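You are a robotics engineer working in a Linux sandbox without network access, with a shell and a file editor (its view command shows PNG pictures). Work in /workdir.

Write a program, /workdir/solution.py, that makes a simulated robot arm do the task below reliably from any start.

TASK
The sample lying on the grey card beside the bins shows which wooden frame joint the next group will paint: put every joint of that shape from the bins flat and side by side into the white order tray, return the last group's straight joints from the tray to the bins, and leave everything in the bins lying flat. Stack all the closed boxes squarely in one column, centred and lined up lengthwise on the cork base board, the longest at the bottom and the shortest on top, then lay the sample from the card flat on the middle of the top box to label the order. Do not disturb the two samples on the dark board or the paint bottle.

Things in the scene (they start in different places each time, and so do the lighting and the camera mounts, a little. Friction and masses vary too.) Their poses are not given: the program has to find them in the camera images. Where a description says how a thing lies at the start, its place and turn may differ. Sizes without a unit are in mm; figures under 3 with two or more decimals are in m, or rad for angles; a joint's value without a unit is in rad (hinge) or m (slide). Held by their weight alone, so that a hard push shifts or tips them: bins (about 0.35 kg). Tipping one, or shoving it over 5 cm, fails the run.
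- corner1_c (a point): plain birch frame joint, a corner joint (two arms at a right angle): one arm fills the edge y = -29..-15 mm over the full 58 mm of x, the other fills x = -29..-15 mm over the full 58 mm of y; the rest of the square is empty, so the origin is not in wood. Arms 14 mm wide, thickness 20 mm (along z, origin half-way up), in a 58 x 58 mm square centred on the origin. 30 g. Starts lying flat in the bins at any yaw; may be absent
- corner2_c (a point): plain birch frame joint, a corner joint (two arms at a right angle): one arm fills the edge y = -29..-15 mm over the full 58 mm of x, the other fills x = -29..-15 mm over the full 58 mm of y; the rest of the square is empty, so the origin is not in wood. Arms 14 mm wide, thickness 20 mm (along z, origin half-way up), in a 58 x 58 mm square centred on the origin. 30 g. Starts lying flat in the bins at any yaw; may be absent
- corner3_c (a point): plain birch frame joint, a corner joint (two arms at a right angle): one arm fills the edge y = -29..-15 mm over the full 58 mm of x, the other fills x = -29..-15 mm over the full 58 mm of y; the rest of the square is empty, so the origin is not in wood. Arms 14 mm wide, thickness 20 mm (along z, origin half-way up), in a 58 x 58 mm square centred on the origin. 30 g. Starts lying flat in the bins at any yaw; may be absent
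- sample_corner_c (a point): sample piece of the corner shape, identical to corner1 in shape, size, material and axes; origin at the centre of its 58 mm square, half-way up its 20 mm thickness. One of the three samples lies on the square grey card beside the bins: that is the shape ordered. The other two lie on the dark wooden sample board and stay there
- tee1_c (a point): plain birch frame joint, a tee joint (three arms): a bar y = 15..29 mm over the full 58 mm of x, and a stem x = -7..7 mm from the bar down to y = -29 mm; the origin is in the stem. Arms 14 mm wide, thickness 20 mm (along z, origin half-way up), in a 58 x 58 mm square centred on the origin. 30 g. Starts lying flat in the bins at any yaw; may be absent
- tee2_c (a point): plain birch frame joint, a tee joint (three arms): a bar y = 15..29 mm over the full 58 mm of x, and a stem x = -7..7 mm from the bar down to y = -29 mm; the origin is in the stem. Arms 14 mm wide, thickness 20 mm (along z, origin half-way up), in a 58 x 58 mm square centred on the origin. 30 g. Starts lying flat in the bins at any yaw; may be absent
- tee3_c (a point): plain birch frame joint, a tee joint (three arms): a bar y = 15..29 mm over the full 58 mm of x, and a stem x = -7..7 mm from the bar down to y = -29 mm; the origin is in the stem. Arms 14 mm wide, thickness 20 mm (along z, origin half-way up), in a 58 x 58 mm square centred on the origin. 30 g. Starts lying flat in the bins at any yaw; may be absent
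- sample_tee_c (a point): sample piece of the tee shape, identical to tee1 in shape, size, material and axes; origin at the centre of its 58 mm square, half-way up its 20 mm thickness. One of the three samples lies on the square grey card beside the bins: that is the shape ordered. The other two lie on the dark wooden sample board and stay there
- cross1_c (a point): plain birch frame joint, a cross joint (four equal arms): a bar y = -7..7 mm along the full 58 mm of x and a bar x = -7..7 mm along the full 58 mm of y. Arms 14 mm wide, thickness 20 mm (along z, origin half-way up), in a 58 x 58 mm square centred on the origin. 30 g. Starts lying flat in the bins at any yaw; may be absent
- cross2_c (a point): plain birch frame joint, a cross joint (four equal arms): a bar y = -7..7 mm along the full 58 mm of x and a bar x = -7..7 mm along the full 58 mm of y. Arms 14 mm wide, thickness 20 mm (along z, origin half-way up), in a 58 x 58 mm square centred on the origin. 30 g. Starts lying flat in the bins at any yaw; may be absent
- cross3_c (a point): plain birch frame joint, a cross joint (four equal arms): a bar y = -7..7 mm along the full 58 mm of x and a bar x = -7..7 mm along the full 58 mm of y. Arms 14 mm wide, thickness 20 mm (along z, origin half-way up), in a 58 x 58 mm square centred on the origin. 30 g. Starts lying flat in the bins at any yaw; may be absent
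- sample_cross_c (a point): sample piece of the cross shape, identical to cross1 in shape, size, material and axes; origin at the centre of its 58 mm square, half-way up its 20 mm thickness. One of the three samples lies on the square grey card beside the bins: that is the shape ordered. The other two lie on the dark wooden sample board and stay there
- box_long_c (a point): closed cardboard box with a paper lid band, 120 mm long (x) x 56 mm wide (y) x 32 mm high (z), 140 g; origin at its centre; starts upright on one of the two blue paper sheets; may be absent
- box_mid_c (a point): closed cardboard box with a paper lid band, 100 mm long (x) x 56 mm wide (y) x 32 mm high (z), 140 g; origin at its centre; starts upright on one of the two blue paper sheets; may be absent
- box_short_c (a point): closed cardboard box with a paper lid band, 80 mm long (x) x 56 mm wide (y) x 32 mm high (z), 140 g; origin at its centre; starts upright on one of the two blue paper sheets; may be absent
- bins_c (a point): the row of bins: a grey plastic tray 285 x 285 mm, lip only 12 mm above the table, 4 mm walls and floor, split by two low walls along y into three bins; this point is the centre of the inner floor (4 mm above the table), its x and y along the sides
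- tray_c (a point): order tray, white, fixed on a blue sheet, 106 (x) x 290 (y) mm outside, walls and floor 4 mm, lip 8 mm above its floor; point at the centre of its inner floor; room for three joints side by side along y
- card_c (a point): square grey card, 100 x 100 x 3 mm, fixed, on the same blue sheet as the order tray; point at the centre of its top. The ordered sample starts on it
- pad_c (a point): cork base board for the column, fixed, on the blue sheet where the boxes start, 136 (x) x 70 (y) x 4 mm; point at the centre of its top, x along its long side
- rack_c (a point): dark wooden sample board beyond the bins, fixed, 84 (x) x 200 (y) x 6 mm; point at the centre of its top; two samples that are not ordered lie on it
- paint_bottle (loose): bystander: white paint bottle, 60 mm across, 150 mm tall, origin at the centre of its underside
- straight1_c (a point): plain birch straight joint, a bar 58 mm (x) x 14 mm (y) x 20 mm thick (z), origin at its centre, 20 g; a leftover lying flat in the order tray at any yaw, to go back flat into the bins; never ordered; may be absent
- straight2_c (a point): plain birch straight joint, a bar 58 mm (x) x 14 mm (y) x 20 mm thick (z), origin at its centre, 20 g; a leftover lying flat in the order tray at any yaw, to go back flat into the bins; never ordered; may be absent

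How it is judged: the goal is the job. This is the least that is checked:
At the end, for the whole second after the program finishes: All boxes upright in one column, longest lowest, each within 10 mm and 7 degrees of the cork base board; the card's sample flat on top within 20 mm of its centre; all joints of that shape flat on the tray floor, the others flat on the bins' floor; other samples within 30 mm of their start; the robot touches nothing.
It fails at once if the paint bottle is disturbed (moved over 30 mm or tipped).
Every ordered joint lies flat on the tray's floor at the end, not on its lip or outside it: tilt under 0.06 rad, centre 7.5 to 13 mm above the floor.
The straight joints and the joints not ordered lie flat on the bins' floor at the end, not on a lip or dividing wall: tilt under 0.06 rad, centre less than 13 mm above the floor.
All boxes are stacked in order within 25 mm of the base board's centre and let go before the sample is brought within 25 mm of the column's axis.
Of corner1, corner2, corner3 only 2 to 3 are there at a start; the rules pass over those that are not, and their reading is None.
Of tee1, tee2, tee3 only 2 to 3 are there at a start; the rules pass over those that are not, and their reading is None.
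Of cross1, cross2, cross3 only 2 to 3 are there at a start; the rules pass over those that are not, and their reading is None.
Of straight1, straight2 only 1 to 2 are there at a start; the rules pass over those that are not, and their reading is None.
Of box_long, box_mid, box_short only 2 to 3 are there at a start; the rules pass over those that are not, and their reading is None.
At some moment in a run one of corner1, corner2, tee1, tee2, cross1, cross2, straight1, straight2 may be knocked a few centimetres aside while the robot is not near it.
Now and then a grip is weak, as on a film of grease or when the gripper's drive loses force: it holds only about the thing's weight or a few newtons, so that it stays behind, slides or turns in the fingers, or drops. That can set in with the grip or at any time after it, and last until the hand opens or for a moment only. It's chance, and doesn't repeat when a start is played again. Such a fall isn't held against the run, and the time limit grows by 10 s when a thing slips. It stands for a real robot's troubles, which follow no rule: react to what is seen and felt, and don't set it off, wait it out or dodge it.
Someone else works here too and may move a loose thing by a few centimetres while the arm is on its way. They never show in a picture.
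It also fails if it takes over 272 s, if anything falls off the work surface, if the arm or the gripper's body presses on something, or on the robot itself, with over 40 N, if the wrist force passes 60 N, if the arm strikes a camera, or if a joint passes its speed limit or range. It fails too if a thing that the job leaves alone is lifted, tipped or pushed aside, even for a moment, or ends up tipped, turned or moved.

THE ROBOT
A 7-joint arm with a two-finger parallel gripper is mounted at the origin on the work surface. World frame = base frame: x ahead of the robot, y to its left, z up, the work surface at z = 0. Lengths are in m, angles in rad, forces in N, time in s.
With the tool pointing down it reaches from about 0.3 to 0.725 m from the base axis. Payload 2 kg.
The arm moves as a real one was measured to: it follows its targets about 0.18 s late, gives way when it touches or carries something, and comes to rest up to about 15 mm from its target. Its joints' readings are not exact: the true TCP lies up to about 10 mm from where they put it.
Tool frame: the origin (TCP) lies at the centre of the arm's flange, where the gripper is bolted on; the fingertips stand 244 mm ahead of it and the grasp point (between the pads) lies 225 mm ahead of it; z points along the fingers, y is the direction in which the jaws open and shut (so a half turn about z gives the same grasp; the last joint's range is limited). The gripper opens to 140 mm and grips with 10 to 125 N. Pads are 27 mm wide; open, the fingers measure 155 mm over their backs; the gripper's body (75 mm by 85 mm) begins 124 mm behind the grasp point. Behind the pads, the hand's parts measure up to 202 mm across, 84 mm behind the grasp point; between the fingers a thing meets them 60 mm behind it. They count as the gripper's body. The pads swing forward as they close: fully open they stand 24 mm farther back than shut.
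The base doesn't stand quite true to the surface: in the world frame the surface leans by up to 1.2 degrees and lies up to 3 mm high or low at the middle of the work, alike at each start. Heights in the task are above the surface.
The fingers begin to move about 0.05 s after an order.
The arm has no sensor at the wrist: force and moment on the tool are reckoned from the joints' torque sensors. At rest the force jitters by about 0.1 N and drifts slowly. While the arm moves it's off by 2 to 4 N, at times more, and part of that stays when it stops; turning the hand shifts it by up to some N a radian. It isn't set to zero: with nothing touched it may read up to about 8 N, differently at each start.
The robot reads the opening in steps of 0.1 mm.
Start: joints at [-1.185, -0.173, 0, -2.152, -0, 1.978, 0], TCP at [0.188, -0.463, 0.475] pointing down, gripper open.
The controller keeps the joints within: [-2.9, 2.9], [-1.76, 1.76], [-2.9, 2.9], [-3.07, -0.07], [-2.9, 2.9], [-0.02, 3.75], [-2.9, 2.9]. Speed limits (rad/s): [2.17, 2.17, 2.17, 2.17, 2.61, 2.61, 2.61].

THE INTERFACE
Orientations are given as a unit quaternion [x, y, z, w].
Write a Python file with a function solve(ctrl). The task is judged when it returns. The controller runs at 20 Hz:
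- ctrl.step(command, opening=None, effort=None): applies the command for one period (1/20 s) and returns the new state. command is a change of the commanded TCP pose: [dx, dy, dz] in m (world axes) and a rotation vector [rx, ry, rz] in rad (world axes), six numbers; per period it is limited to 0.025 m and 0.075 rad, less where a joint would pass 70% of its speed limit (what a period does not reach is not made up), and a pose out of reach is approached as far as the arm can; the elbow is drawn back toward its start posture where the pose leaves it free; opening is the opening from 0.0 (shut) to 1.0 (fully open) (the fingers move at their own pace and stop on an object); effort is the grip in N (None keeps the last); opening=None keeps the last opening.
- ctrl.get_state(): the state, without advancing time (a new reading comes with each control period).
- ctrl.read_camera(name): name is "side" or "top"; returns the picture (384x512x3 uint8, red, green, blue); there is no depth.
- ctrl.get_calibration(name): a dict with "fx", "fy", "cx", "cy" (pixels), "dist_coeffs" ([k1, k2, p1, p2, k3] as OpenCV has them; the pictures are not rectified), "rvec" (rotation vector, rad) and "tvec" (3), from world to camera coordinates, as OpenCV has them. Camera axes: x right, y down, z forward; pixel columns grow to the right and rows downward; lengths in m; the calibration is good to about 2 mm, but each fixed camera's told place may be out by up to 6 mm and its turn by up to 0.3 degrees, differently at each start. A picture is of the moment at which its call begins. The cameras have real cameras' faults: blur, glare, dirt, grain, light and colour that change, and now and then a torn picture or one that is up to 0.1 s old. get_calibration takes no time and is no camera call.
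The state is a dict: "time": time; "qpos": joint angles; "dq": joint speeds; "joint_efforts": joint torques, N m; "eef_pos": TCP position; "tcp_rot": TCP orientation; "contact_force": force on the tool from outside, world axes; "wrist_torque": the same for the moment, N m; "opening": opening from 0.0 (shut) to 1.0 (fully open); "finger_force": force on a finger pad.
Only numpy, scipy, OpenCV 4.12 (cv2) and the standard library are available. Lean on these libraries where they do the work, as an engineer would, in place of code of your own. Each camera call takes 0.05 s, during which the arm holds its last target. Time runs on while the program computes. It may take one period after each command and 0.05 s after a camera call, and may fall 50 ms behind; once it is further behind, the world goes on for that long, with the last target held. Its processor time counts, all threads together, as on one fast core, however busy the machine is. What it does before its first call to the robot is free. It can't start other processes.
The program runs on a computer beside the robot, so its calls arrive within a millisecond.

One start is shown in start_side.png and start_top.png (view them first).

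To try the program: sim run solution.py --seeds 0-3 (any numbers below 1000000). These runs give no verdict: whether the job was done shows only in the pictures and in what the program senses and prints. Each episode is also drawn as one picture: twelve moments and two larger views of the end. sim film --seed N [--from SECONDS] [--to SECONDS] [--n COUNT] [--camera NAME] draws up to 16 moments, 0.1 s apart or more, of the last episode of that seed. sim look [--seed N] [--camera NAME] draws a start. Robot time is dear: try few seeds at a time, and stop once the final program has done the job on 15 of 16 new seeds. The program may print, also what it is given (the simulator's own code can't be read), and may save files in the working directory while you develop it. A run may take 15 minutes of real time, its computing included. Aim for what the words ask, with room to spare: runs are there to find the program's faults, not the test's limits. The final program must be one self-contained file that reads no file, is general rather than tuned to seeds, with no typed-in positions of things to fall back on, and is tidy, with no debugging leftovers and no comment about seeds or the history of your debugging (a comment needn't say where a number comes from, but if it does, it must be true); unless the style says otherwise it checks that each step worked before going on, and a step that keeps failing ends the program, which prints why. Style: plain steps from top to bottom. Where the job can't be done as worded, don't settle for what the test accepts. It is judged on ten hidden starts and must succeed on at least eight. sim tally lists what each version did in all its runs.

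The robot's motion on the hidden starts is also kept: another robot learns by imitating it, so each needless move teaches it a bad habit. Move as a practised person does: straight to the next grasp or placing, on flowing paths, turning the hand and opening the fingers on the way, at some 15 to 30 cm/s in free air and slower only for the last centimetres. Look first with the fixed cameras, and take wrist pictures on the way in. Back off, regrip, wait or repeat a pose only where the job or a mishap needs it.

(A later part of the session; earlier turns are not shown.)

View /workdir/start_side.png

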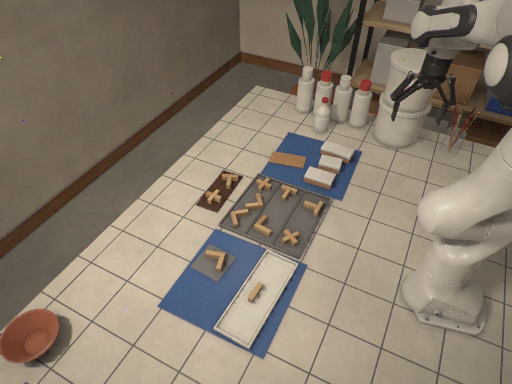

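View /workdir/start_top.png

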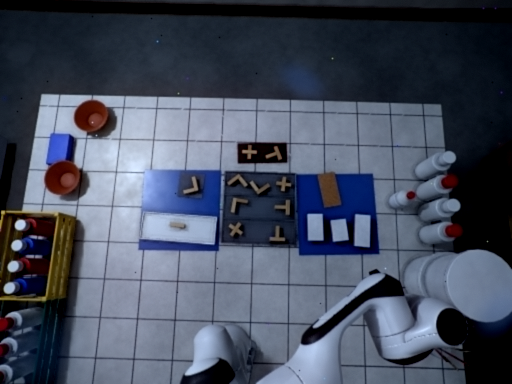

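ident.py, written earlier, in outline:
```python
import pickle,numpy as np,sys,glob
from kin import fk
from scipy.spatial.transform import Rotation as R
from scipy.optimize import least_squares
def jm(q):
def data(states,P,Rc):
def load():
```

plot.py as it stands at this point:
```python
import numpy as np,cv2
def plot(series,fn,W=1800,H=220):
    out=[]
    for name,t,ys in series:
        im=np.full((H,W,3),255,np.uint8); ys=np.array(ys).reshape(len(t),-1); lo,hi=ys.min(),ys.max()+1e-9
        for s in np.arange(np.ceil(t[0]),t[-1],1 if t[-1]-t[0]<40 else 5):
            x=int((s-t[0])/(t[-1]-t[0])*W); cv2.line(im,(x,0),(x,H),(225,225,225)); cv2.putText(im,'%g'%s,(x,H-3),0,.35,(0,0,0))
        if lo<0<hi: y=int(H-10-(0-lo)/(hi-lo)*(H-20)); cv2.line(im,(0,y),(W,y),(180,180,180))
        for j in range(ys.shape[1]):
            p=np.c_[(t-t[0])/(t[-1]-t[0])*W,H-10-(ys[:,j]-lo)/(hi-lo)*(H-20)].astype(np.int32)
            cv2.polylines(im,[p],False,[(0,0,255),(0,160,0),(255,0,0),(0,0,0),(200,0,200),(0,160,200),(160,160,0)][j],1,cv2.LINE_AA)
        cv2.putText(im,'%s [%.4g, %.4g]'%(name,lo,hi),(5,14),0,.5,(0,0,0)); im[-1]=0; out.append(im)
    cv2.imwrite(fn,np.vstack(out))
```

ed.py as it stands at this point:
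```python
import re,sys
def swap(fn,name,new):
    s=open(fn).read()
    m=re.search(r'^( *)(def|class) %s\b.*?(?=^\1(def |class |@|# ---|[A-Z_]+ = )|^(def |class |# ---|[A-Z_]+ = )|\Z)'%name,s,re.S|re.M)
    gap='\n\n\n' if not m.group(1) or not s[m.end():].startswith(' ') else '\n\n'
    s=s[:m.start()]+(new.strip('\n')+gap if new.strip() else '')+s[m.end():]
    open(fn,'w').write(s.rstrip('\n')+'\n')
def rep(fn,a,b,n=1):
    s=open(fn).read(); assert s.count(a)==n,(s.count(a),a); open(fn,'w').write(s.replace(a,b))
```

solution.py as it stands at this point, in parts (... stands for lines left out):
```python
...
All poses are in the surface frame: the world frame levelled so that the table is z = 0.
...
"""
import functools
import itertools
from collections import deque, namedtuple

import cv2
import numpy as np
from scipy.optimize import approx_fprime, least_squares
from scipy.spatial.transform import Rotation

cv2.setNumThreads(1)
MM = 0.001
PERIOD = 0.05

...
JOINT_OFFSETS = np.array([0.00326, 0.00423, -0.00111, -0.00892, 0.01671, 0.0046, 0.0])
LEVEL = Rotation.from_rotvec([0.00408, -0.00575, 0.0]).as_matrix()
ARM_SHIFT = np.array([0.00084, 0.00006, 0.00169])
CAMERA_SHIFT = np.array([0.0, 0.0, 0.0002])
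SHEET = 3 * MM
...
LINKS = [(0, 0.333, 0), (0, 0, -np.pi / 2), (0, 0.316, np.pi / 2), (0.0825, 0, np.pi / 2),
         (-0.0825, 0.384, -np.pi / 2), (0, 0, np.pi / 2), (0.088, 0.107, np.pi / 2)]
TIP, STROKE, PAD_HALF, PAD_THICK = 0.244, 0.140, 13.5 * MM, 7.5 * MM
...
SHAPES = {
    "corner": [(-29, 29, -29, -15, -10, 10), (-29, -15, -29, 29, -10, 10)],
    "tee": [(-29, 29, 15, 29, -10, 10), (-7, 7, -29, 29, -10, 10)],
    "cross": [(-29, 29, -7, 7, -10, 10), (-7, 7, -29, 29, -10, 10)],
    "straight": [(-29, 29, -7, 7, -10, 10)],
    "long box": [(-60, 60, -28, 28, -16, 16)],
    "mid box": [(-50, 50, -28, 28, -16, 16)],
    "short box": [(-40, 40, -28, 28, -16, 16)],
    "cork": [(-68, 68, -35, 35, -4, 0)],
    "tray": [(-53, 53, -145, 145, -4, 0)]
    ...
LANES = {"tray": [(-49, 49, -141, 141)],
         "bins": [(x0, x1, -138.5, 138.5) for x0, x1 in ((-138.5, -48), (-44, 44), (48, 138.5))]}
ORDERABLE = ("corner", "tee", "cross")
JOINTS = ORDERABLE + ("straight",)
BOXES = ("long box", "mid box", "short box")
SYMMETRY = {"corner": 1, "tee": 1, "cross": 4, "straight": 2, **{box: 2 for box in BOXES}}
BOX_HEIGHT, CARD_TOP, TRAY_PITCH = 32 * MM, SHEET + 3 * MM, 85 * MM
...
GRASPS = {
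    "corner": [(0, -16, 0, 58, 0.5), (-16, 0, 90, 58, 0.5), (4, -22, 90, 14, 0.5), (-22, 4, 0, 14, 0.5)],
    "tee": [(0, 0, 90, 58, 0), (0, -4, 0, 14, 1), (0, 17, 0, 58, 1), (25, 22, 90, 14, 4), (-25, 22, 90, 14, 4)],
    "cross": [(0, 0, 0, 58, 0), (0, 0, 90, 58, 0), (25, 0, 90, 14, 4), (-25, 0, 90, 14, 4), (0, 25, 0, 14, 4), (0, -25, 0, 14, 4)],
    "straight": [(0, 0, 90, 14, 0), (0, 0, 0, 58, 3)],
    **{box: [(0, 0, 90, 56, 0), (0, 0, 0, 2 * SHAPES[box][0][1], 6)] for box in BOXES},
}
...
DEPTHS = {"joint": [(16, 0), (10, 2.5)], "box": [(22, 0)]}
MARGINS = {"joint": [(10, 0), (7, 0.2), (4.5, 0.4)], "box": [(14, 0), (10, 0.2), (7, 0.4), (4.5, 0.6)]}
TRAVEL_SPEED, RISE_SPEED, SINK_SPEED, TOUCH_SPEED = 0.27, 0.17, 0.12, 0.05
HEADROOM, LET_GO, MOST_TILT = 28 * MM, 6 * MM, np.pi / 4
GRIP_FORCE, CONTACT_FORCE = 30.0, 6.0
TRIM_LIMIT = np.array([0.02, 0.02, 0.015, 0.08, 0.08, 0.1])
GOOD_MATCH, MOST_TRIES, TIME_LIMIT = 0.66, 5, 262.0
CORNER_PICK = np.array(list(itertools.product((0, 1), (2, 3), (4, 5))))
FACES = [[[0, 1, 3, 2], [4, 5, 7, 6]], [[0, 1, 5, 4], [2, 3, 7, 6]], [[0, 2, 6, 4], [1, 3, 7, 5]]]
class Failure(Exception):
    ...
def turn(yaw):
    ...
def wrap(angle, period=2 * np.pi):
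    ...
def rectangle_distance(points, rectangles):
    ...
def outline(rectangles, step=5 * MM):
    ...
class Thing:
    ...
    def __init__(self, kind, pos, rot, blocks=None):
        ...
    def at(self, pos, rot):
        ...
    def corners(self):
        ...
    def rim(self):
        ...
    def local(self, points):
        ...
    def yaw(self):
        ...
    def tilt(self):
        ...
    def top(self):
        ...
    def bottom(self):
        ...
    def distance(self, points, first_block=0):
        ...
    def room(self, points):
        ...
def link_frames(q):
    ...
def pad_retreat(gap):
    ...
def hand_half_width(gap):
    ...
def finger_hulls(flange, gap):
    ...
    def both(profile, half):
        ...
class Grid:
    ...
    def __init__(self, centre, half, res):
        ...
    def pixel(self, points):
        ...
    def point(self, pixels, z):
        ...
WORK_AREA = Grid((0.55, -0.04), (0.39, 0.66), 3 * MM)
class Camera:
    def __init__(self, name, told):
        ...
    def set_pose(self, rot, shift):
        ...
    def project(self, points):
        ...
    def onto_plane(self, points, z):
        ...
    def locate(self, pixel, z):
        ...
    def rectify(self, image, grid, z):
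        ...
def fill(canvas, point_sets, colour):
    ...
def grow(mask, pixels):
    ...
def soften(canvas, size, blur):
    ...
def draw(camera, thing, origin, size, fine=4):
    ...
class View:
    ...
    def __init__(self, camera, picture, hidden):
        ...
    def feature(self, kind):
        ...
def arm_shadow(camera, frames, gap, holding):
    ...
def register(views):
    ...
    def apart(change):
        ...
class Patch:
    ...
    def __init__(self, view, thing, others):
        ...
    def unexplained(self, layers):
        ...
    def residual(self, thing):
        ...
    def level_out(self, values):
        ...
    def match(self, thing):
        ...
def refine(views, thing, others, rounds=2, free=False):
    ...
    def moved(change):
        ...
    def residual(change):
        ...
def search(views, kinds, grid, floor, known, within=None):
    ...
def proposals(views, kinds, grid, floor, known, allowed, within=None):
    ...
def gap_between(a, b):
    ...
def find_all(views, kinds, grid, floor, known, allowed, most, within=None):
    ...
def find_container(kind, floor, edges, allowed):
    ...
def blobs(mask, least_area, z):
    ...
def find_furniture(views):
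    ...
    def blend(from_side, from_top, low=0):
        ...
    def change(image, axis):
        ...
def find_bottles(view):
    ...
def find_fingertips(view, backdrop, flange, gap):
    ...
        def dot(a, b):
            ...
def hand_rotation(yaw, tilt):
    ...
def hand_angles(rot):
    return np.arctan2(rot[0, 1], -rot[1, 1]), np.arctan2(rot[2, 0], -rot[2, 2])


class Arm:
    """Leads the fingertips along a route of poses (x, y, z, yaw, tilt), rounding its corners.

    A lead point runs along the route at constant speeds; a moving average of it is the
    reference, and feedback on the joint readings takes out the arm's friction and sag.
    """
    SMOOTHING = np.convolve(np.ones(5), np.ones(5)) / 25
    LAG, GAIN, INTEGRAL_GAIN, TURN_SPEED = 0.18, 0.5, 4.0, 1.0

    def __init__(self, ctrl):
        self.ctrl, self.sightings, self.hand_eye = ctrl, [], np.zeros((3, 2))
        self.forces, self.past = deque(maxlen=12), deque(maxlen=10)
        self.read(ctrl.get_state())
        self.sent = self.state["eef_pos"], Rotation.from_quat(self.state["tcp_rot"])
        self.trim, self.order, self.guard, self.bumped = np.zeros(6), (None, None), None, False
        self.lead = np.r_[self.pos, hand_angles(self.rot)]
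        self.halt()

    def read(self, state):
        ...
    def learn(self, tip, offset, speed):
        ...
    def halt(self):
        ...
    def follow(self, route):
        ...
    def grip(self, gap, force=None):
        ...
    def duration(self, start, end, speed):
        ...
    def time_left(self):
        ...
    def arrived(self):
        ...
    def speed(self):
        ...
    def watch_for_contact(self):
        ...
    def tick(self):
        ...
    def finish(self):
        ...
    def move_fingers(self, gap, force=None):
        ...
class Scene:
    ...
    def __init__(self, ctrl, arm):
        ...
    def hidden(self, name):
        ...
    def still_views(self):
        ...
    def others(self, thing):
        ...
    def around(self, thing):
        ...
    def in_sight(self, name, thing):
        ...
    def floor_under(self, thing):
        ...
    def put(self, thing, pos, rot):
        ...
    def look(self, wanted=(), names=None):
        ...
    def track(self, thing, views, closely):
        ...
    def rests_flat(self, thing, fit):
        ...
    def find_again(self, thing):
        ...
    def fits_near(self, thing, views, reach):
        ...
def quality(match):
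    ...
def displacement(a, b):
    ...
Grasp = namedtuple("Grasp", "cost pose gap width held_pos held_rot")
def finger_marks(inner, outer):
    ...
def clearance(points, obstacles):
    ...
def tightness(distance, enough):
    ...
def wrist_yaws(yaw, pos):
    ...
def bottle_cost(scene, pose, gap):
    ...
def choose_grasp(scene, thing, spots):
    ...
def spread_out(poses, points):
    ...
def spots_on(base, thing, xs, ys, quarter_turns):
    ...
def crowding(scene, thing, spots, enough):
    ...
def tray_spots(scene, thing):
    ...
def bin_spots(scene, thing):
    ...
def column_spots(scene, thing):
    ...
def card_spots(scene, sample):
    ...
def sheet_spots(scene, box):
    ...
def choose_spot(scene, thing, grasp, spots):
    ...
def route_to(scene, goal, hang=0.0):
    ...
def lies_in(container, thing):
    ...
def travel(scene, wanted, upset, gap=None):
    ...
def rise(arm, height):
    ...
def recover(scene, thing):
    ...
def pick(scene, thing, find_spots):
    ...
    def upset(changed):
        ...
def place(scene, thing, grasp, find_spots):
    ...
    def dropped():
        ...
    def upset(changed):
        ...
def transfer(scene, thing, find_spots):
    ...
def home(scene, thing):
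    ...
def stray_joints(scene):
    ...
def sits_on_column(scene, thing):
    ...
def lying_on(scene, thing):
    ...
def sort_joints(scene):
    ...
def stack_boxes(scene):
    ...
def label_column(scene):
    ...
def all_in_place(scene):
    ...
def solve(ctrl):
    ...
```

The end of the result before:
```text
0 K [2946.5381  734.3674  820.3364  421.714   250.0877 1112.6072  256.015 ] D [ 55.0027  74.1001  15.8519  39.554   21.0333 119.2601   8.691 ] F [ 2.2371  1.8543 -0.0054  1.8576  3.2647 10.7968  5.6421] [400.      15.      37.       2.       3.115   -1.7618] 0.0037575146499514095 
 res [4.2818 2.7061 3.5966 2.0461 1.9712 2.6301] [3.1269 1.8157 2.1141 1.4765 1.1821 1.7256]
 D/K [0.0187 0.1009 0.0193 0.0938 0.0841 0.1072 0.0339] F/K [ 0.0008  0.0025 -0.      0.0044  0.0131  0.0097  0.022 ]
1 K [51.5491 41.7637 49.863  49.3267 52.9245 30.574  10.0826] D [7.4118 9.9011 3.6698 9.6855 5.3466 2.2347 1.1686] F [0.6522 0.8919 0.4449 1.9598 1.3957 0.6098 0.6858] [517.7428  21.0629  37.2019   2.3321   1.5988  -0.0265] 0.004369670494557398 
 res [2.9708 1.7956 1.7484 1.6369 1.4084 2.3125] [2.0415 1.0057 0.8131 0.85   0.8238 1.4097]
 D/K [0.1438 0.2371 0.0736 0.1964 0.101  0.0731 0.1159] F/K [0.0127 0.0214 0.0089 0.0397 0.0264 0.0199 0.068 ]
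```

```bash
cd /workdir; cat > fsim.py <<'E'
"""Development only: a model of the arm fitted to logs, for tuning the servo."""
import pickle,numpy as np,glob
from ident import jm,fk,R,least_squares
Q0=np.array([-1.185,-.173,0,-2.152,0,1.978,0])
def ik(q,P,Rm,k):
    for it in range(3):
        T=fk(q)[-1];J,_=jm(q);e=np.r_[P-T[:3,3],R.from_matrix(Rm@T[:3,:3].T).as_rotvec()];Jp=np.linalg.pinv(J)
        q=q+Jp@e+(it==0)*k*(np.eye(7)-Jp@J)@(Q0-q)
    return q
def mats(p,J,M):
    Kx=np.repeat(p[21:23],3);Dx=np.repeat(p[23:25],3);JT=np.swapaxes(J,-1,-2)
    return np.diag(p[:7])+JT*Kx@J,np.diag(p[7:14])+JT*Dx@J,M*p[28]+p[26]*np.eye(7)
def advance(p,q,v,K,D,M,hist,n=5):
    dt=.05/n;A=M+dt*D+dt*dt*K;Ai=np.linalg.inv(A);dg=np.diagonal(Ai,axis1=-2,axis2=-1);f=np.zeros_like(q);mv=lambda A,x:(A@x[...,None])[...,0]
    for i in range(n):
        u=np.clip(p[25]+1-(i+.5)/n,0,3.999);k=int(u);qc=hist[k]*(1-(u-k))+hist[k+1]*(u-k)
        v0=mv(Ai,mv(M,v)+dt*(mv(K,qc-q)+p[29:36]))
        for it in range(6):
            v=v0+dt*mv(Ai,f);f=np.clip(f-.6*(v+p[27]*f)/dg/dt,-p[14:21],p[14:21])
        v=v0+dt*mv(Ai,f);q=q+dt*v
    return q,v
def segs(states,P,Rm,t0,k):
    q=Q0.copy();QC=[];Q=[];V=[];OK=[];tl=t0;fz=np.array([s['contact_force'][2] for s in states]);fm=np.median(fz)
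    for s,a,b in zip(states,P,Rm):
        for i in range(max(int(round((s['time']-tl)/.05))-1,0)): QC.append(q);Q.append(s['qpos']*np.nan);V.append(s['dq']);OK.append(True)
        q=ik(q,a,b,k);QC.append(q);Q.append(s['qpos']);V.append(s['dq']);OK.append(abs(s['contact_force'][2]-fm)<5);tl=s['time']
    QC,Q,V,OK=map(np.array,(QC,Q,V,OK));JM=[jm(a) for a in QC];J=np.array([a for a,b in JM]);M=np.array([b for a,b in JM]);out=[]
    for i in range(5,len(Q)-25,12):
        if OK[i-2:i+25].all() and np.isfinite(Q[i,0]) and np.ptp(QC[i:i+25],axis=0).max()>.02: out.append((QC[i-4:i+25],Q[i:i+25],V[i],J[i-3:i+22],M[i-3:i+22]))
    return out
def load(k):
    cal,log,shots,touch=pickle.load(open('e/e0.pkl','rb'));s0=shots[0][0];C=np.array([c for c,s in log])
    out=segs([s for c,s in log],C[:,:3]-s0['eef_pos']+fk(Q0)[-1][:3,3],(R.from_rotvec(np.outer(C[:,3]+1.185,[0,0,1]))*R.from_matrix(fk(Q0)[-1][:3,:3])).as_matrix(),0.2,k)
    for f in sorted(glob.glob('r/*.pkl'))[:3]:
        D=pickle.load(open(f,'rb'));r=R.from_matrix(fk(Q0)[-1][:3,:3]);rs=[]
        for l in D['log']: r=R.from_rotvec(l[1][3:])*r;rs.append(r.as_matrix())
        out+=segs([l[0] for l in D['log']],fk(Q0)[-1][:3,3]+np.cumsum([l[1][:3] for l in D['log']],0),rs,D['log'][0][0]['time']-.05,k)
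    return [np.array(x) for x in zip(*out)]
if __name__=='__main__':
    for k in(0,.02,.05,.1,.3,1):
        QC,Q,V,J,M=load(k);print(k,np.nanstd(QC[:,2:27]-Q,axis=(0,1)))
E
python3 fsim.py
```

```text
0 [0.4063 0.1489 0.4036 0.0579 0.3151 0.0662 0.1966]
0.02 [0.195  0.0579 0.1857 0.0564 0.1581 0.0352 0.1006]
0.05 [0.2085 0.0568 0.1989 0.0563 0.152  0.0347 0.0976]
0.1 [0.2095 0.0562 0.2002 0.0567 0.1499 0.0345 0.0975]
0.3 [0.2101 0.0548 0.2008 0.0567 0.1485 0.0341 0.0973]
1 [0.211  0.054  0.2018 0.0566 0.1481 0.0339 0.0973]
```

```bash
cd /workdir; python3 - <<'E'
import pickle,numpy as np
from plot import plot
D=pickle.load(open('r/82751.pkl','rb'));L=D['log']
t=np.array([l[0]['time'] for l in L]);q=np.array([l[0]['qpos'] for l in L])
plot([('q1,q7',t,q[:,[0,6]]),('q3,q5',t,q[:,[2,4]]),('q2,4,6',t,q[:,[1,3,5]])],'pl.png')
E
```

View /workdir/pl.png

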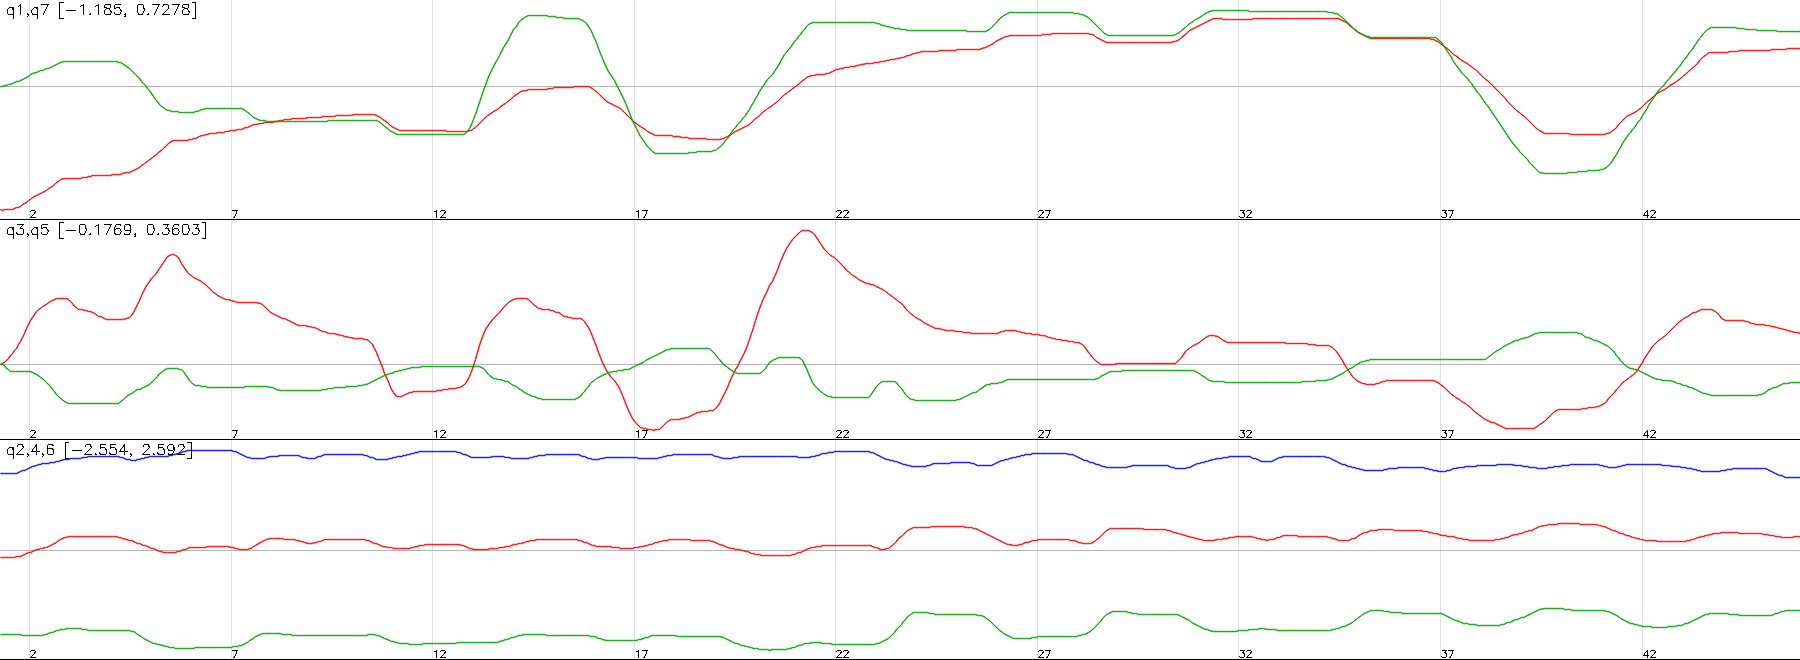

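```bash
cd /workdir; export OPENBLAS_NUM_THREADS=1; sed -i 's/@(Q0-q)/@((Q0-q)*[0,0,1,0,0,0,0])/; s/for k in(0,.02,.05,.1,.3,1)/for k in(.02,.03,.04,.05,.07,.1)/' fsim.py; python3 fsim.py
cat > ffit.py <<'E'
from fsim import *
import sys
QC,Q,V,J,M=load(float(sys.argv[1]));W=np.array([1,1,1,.25,.25,.25])*1e3;print(Q.shape)
def res(p):
    K,D,Mm=mats(p,J,M);q=Q[:,0].copy();v=V[:,0].copy();E=[]
    for i in range(1,25):
        q,v=advance(p,q,v,K[:,i],D[:,i],Mm[:,i],[QC[:,i+4-j] for j in range(5)]);E.append((J[:,i]@np.nan_to_num(q-Q[:,i])[...,None])[...,0]*W)
    return np.array(E)[3:]
p0=np.r_[40,30,50,25,35,25,10,4,6,5,5,3,2,1,.6,.7,.5,1.2,1,.5,.6,450,15,37,2,1,.1,0,1,np.zeros(7)]
sc=np.r_[p0[:25]*.5,1,.1,1e-6,.3,[.3]*7]
r=least_squares(lambda x:np.r_[res(p0+x*sc).ravel(),x*3],np.zeros(len(p0)),loss='soft_l1',diff_step=None,max_nfev=25,jac=lambda x:__import__('scipy.optimize').optimize.approx_fprime(x,lambda x:np.r_[res(p0+x*sc).ravel(),x*3],.01))
p=p0+r.x*sc;np.save('dyn.npy',p);print(p[:7],p[7:14],p[14:21],p[21:29],p[29:],sep='\n');e=res(p);print(e.std((0,1)),np.median(abs(e),(0,1)))
E
python3 ffit.py 0.05
```

```text
0.02 [0.0404 0.0454 0.0361 0.0557 0.028  0.0304 0.0498]
0.03 [0.0289 0.0449 0.0248 0.0553 0.022  0.03   0.0506]
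0.04 [0.0299 0.0448 0.0277 0.0552 0.023  0.03   0.052 ]
0.05 [0.0355 0.0447 0.0348 0.0552 0.0253 0.03   0.0532]
0.07 [0.0471 0.0446 0.0477 0.0552 0.0293 0.03   0.0548]
0.1 [0.0595 0.0448 0.0604 0.0555 0.0332 0.0301 0.0565]
(123, 25, 7)
Traceback (most recent call last):
  File "/workdir/ffit.py", line 11, in <module>
    r=least_squares(lambda x:np.r_[res(p0+x*sc).ravel(),x*3],np.zeros(len(p0)),loss='soft_l1',diff_step=None,max_nfev=25,jac=lambda x:__import__('scipy.optimize').optimize.approx_fprime(x,lambda x:np.r_[res(p0+x*sc).ravel(),x*3],.01))
  File "/workdir/ffit.py", line 11, in <lambda>
    r=least_squares(lambda x:np.r_[res(p0+x*sc).ravel(),x*3],np.zeros(len(p0)),loss='soft_l1',diff_step=None,max_nfev=25,jac=lambda x:__import__('scipy.optimize').optimize.approx_fprime(x,lambda x:np.r_[res(p0+x*sc).ravel(),x*3],.01))
                                   ~~~^^^^^^^^^
  File "/workdir/ffit.py", line 7, in res
    q,v=advance(p,q,v,K[:,i],D[:,i],Mm[:,i],[QC[:,i+4-j] for j in range(5)]);E.append((J[:,i]@np.nan_to_num(q-Q[:,i])[...,None])[...,0]*W)
        ~~~~~~~^^^^^^^^^^^^^^^^^^^^^^^^^^^^^^^^^^^^^^^^^^^^^^^^^^^^^^^^^^^^^
  File "/workdir/fsim.py", line 17, in advance
    v0=mv(Ai,mv(M,v)+dt*(mv(K,qc-q)+p[29:36]))
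             ~~^^^^^
  File "/workdir/fsim.py", line 14, in <lambda>
    dt=.05/n;A=M+dt*D+dt*dt*K;Ai=np.linalg.inv(A);dg=np.diagonal(Ai,axis1=-2,axis2=-1);f=np.zeros_like(q);mv=lambda A,x:(A@x[...,None])[...,0]
                                                                                                                         ~^~~~~~~~~~~~
ValueError: matmul: Input operand 1 has a mismatch in its core dimension 0, with gufunc signature (n?,k),(k,m?)->(n?,m?) (size 123 is different from 7)
```

```bash
cd /workdir; export OPENBLAS_NUM_THREADS=1; sed -i 's/v=V\[:,0\].copy()/v=V.copy()/' ffit.py
python3 - <<'E'
from ed import *
rep('fsim.py',"if OK[i-2:i+25].all() and np.isfinite(Q[i,0]) and np.ptp(QC[i:i+25],axis=0).max()>.02: out.append((QC[i-4:i+25],",
"""n=np.linalg.svd(J[i+10])[2][-1];drift=np.nanmean(QC[i-4:i+21]-Q[i:i+25],0)@n
        if OK[i-2:i+25].all() and np.isfinite(Q[i,0]) and np.ptp(QC[i:i+25],axis=0).max()>.02: out.append((np.array([ik(a-drift*n,fk(a)[-1][:3,3],fk(a)[-1][:3,:3],0) for a in QC[i-4:i+25]]),""")
E
time python3 ffit.py 0.033
```

```text
(123, 25, 7)
[40.9319 26.4444 42.1067 21.9284 38.3111 22.8089 10.3218]
[6.1565 5.4757 4.074  5.6466 4.1502 2.2118 1.5414]
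[0.6209 1.0762 0.4049 1.1504 1.0524 0.4362 0.5334]
[388.6175  15.0355  35.8207   1.9003   1.0592   0.0456   0.       0.9649]
[ 0.1707 -0.0581 -0.1802  0.4876 -0.0311  0.0376  0.1291]
[1.1676 0.9571 1.0586 0.4479 0.4144 0.348 ] [0.5856 0.6646 0.5733 0.2047 0.2511 0.1841]

real	0m20.484s
user	0m20.297s
sys	0m0.176s
```

```bash
cd /workdir; export OPENBLAS_NUM_THREADS=1; cat > e1.py <<'E'
from ed import *
f='solution.py'
rep(f,'''    reference, and feedback on the joint readings takes out the arm's friction and sag.
    """
    SMOOTHING = np.convolve(np.ones(5), np.ones(5)) / 25
    LAG, GAIN, INTEGRAL_GAIN, TURN_SPEED = 0.18, 0.5, 4.0, 1.0
''','''    reference.  The command leads the reference by what friction and damping will hold the
    arm back, and gentle feedback on the joint readings takes out the rest.
    """
    SMOOTHING = np.convolve(np.ones(6), np.ones(5)) / 30
    LAG, DELAY, GAIN, INTEGRAL_GAIN, TURN_SPEED = 0.15, 0.05, 0.0, 1.5, 1.0
    EQ, EPS, FS = 1.0, 0.002, 1.0
    # Stiffness and damping of the joints and of the tool, and joint friction, fitted to recorded motion.
    JOINT_SPRING, TOOL_SPRING = np.diag([41, 26, 42, 22, 38, 23, 10]), np.diag([390] * 3 + [15] * 3)
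    JOINT_DAMPER, TOOL_DAMPER = np.diag([6.2, 5.5, 4.1, 5.6, 4.2, 2.2, 1.5]), np.diag([36] * 3 + [1.9] * 3)
    FRICTION = np.array([0.62, 1.08, 0.4, 1.15, 1.05, 0.44, 0.53])
''')
swap(f,'tick','''
    def advance(self):
        """Move the lead on by one period; returns the reference and its rate of change."""
        left, before = PERIOD, self.SMOOTHING @ np.array(self.trail)
        while self.route and left > 0:
            needed = self.duration(self.lead, *self.route[0])
            if needed <= left:
                self.lead = self.route.popleft()[0]
            else:
                self.lead = self.lead + (self.route[0][0] - self.lead) * left / needed
            left -= needed
        self.trail.append(self.lead)
        reference = self.SMOOTHING @ np.array(self.trail)
        self.past.append(np.r_[self.state["time"], reference])
        return reference, (reference - before) / PERIOD

    def drag(self, rate):
        """How far the hand falls behind its command, beyond the even lag, at this rate of the reference."""
        axes, origins = self.frames[:, :3, 2], self.frames[:, :3, 3]
        jacobian = np.r_[np.cross(axes, origins[6] - origins).T, axes.T]
        spin = np.array([0, 0, rate[3]]) - rate[4] * self.rot[:, 1]
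        twist = np.r_[rate[:3] - np.cross(spin, TIP * axes[6]), spin]
        inverse = np.linalg.pinv(jacobian)
        elbow_return = (np.eye(7) - inverse @ jacobian)[2] * -0.66 * self.state["qpos"][2]
        speeds = inverse @ twist + elbow_return
        self.sliding = np.clip(self.sliding + speeds * PERIOD / self.EPS, -1, 1)
        torque = self.EQ * (self.JOINT_DAMPER + jacobian.T @ self.TOOL_DAMPER @ jacobian) @ speeds + self.FS * self.FRICTION * self.sliding
        give = jacobian @ np.linalg.solve(self.JOINT_SPRING + jacobian.T @ self.TOOL_SPRING @ jacobian, torque) - self.EQ * self.LAG * twist
        return np.r_[give[:3] + np.cross(give[3:], TIP * axes[6]), give[3:]]

    def tick(self):
        """One control period."""
        self.read(self.ctrl.get_state())
        if self.state["time"] > TIME_LIMIT:
            raise Failure("out of time")
        if self.state["time"] - self.past[-1][0] > 1.5 * PERIOD:
            # Make up for the period that a picture took, so that the pace stays even.
            self.advance()
            self.past[-1][0] -= PERIOD
        reference, rate = self.advance()
        past = np.array(self.past).T
        due = np.array([np.interp(self.state["time"] - self.LAG - self.DELAY, past[0], column) for column in past[1:]])
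        self.error = np.r_[due[:3] - self.pos, Rotation.from_matrix(hand_rotation(*due[3:]) @ self.rot.T).as_rotvec()]
        calm = 1 / (1 + (self.speed / self.CALM) ** 2)
        self.trim = np.clip(self.trim + calm * self.INTEGRAL_GAIN * PERIOD * self.error, -TRIM_LIMIT, TRIM_LIMIT)
        push = self.trim + self.GAIN * self.error + self.drag(rate)

        # The wanted pose, as the controller's uncalibrated readings would have it.
        told = Rotation.from_quat(self.state["tcp_rot"])
        rot = Rotation.from_rotvec(push[3:]) * Rotation.from_matrix(hand_rotation(*reference[3:]) @ self.rot.T) * told
        tip = reference[:3] + push[:3] - self.pos + self.state["eef_pos"] + told.apply([0, 0, TIP])
        move, spin = tip - rot.apply([0, 0, TIP]) - self.sent[0], (rot * self.sent[1].inv()).as_rotvec()
        move, spin = (v * min(1, most / (np.linalg.norm(v) + 1e-12)) for v, most in ((move, 0.022), (spin, 0.06)))
        self.sent = self.sent[0] + move, Rotation.from_rotvec(spin) * self.sent[1]
        self.read(self.ctrl.step(np.r_[move, spin], *self.order))
        self.forces.append(self.state["contact_force"][2])
        if self.guard is not None and min(self.forces[-1], self.forces[-2]) > self.guard:
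            self.halt()
            self.guard, self.bumped = None, True
''')
rep(f,"    EQ, EPS, FS = 1.0, 0.002, 1.0","    EQ, EPS, FS, CALM = 1.0, 0.002, 1.0, 0.1")
rep(f,"self.trim, self.order, self.guard, self.bumped = np.zeros(6), (None, None), None, False","self.trim, self.sliding = np.zeros(6), np.zeros(7)\n        self.order, self.guard, self.bumped = (None, None), None, False")
E
python3 e1.py; cat > tune.py <<'E'
import sys,itertools
from fsim import *
import solution as S
from multiprocessing import Pool
P=np.load('dyn.npy')
class Fake:
    def __init__(s,p): s.p=p;s.q=Q0.copy();s.v=np.zeros(7);s.h=[Q0.copy()]*5;T=fk(Q0)[-1];s.P,s.R=T[:3,3].copy(),T[:3,:3];s.t=0;s.mk()
    def mk(s):
        T=fk(s.q)[-1];s.st=dict(time=s.t,qpos=s.q,dq=s.v,eef_pos=T[:3,3],tcp_rot=R.from_matrix(T[:3,:3]).as_quat(),opening=.3,contact_force=np.zeros(3))
    def get_state(s): return s.st
    def run(s,qc):
        s.h=[qc]+s.h[:4];s.q,s.v=advance(s.p,s.q,s.v,*mats(s.p,*jm(s.q)),s.h);s.t+=.05;s.mk();return s.st
    def step(s,c,*a):
        s.P=s.P+c[:3];s.R=R.from_rotvec(c[3:]).as_matrix()@s.R;return s.run(ik(s.h[0],s.P,s.R,.033))
    def hold(s): s.run(s.h[0])
class Sc:
    held=None
    def others(s,t): return []
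def trial(kw,trace=None,n=16,seed=0):
    kw=dict(kw)
    for k,v in kw.items(): setattr(S if hasattr(S,k) else S.Arm,k,v)
    rng=np.random.default_rng(seed);p=P.copy();p[14:21]*=rng.uniform(.8,1.2,7);c=Fake(p);arm=S.Arm(c);sc=Sc();sc.arm=arm;out=[];pos=np.array([.45,-.3])
    for i in range(n):
        new=np.array([rng.uniform(.38,.62),np.clip(pos[1]+rng.uniform(-.4,.4),-.38,.38)]);pos=new
        goal=np.r_[pos,.009,np.arctan2(pos[1],pos[0])+rng.uniform(-1,1),0];arm.follow(S.route_to(sc,goal));looks=[1.0,.35];T=[];t0=c.t;k=0
        while k<4:
            if looks and arm.time_left<looks[0]: looks.pop(0);c.hold()
            arm.tick();k+=arm.arrived;T.append(np.r_[arm.pos-goal[:3],arm.speed])
            if trace is not None: trace.append(np.r_[c.t,arm.pos,arm.error,arm.speed])
        T=np.array(T);top=T[:,2].argmax();low=T[top:][T[top:,2]<.02];ry=S.hand_angles(arm.rot)[0]-goal[3]
        out.append([np.linalg.norm(low[:,:2],axis=1).max(),np.linalg.norm(T[-1,:2]),T[-1,2],T[top:,2].min(),low[low[:,2]<max(.002,low[:,2].min()+1e-5)][0,3]/10,abs(S.wrap(ry))/57.3*57.3/17.45,(c.t-t0)/1e3])
        for j in range(3): arm.tick()
    o=np.array(out)*1e3;return np.r_[np.sqrt((o**2).mean(0)),abs(o).max(0)[:4]]
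if __name__=='__main__':
    G=eval(sys.argv[1]);ks=[dict(zip(G,v)) for v in itertools.product(*G.values())]
    print('entry final_xy final_z min_z touch_cm/s yaw_deg T | max')
    with Pool(4) as p:
        for k,r in zip(ks,p.map(trial,ks)): print(k,r.round(1))
E
python3 tune.py "dict(EQ=[0,1],FS=[0,1],GAIN=[0,.3],INTEGRAL_GAIN=[1,2.5],CALM=[.1])"
```

```text
entry final_xy final_z min_z touch_cm/s yaw_deg T | max
{'EQ': 0, 'FS': 0, 'GAIN': 0, 'INTEGRAL_GAIN': 1, 'CALM': 0.1} [6.  3.4 0.6 0.6 1.7 0.8 2.6 9.2 6.  1.3 1.3]
{'EQ': 0, 'FS': 0, 'GAIN': 0, 'INTEGRAL_GAIN': 2.5, 'CALM': 0.1} [5.8 3.2 1.3 1.4 3.  0.8 2.6 9.2 7.5 2.6 2.6]
{'EQ': 0, 'FS': 0, 'GAIN': 0.3, 'INTEGRAL_GAIN': 1, 'CALM': 0.1} [4.3 2.6 0.9 0.9 1.5 0.7 2.6 6.5 4.4 1.6 1.6]
{'EQ': 0, 'FS': 0, 'GAIN': 0.3, 'INTEGRAL_GAIN': 2.5, 'CALM': 0.1} [4.3 2.3 0.6 0.5 2.2 0.6 2.6 7.  5.4 1.1 1.1]
{'EQ': 0, 'FS': 1, 'GAIN': 0, 'INTEGRAL_GAIN': 1, 'CALM': 0.1} [2.4 1.7 1.1 1.2 2.6 0.5 2.6 5.1 4.2 2.  2. ]
{'EQ': 0, 'FS': 1, 'GAIN': 0, 'INTEGRAL_GAIN': 2.5, 'CALM': 0.1} [3.1 2.3 1.9 1.9 3.3 0.9 2.6 6.8 5.4 3.2 3.3]
{'EQ': 0, 'FS': 1, 'GAIN': 0.3, 'INTEGRAL_GAIN': 1, 'CALM': 0.1} [2.  1.3 0.5 0.5 2.2 0.3 2.6 4.9 3.3 1.  1. ]
{'EQ': 0, 'FS': 1, 'GAIN': 0.3, 'INTEGRAL_GAIN': 2.5, 'CALM': 0.1} [2.7 1.8 0.8 0.8 2.5 0.6 2.6 6.9 5.  1.8 1.9]
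{'EQ': 1, 'FS': 0, 'GAIN': 0, 'INTEGRAL_GAIN': 1, 'CALM': 0.1} [ 6.8  4.2  0.5  0.5  2.1  0.9  2.6 10.2  6.5  1.1  1.1]
{'EQ': 1, 'FS': 0, 'GAIN': 0, 'INTEGRAL_GAIN': 2.5, 'CALM': 0.1} [ 7.5  3.3  2.3  2.3  3.8  1.   2.6 11.2  7.9  3.6  3.6]
{'EQ': 1, 'FS': 0, 'GAIN': 0.3, 'INTEGRAL_GAIN': 1, 'CALM': 0.1} [4.7 3.1 0.7 0.7 1.6 0.7 2.6 7.3 4.9 1.2 1.2]
{'EQ': 1, 'FS': 0, 'GAIN': 0.3, 'INTEGRAL_GAIN': 2.5, 'CALM': 0.1} [5.  2.8 0.7 0.7 2.5 0.7 2.6 7.8 5.8 1.4 1.4]
{'EQ': 1, 'FS': 1, 'GAIN': 0, 'INTEGRAL_GAIN': 1, 'CALM': 0.1} [3.3 2.2 1.8 1.8 2.9 0.7 2.6 4.7 3.4 2.9 2.9]
{'EQ': 1, 'FS': 1, 'GAIN': 0, 'INTEGRAL_GAIN': 2.5, 'CALM': 0.1} [4.9 2.4 3.2 3.2 3.9 1.  2.6 7.  4.5 4.8 4.8]
{'EQ': 1, 'FS': 1, 'GAIN': 0.3, 'INTEGRAL_GAIN': 1, 'CALM': 0.1} [2.3 1.7 0.9 0.9 2.5 0.4 2.6 3.8 3.  2.  2. ]
{'EQ': 1, 'FS': 1, 'GAIN': 0.3, 'INTEGRAL_GAIN': 2.5, 'CALM': 0.1} [3.1 1.9 1.4 1.4 2.9 0.8 2.6 5.5 3.6 2.8 2.8]
```

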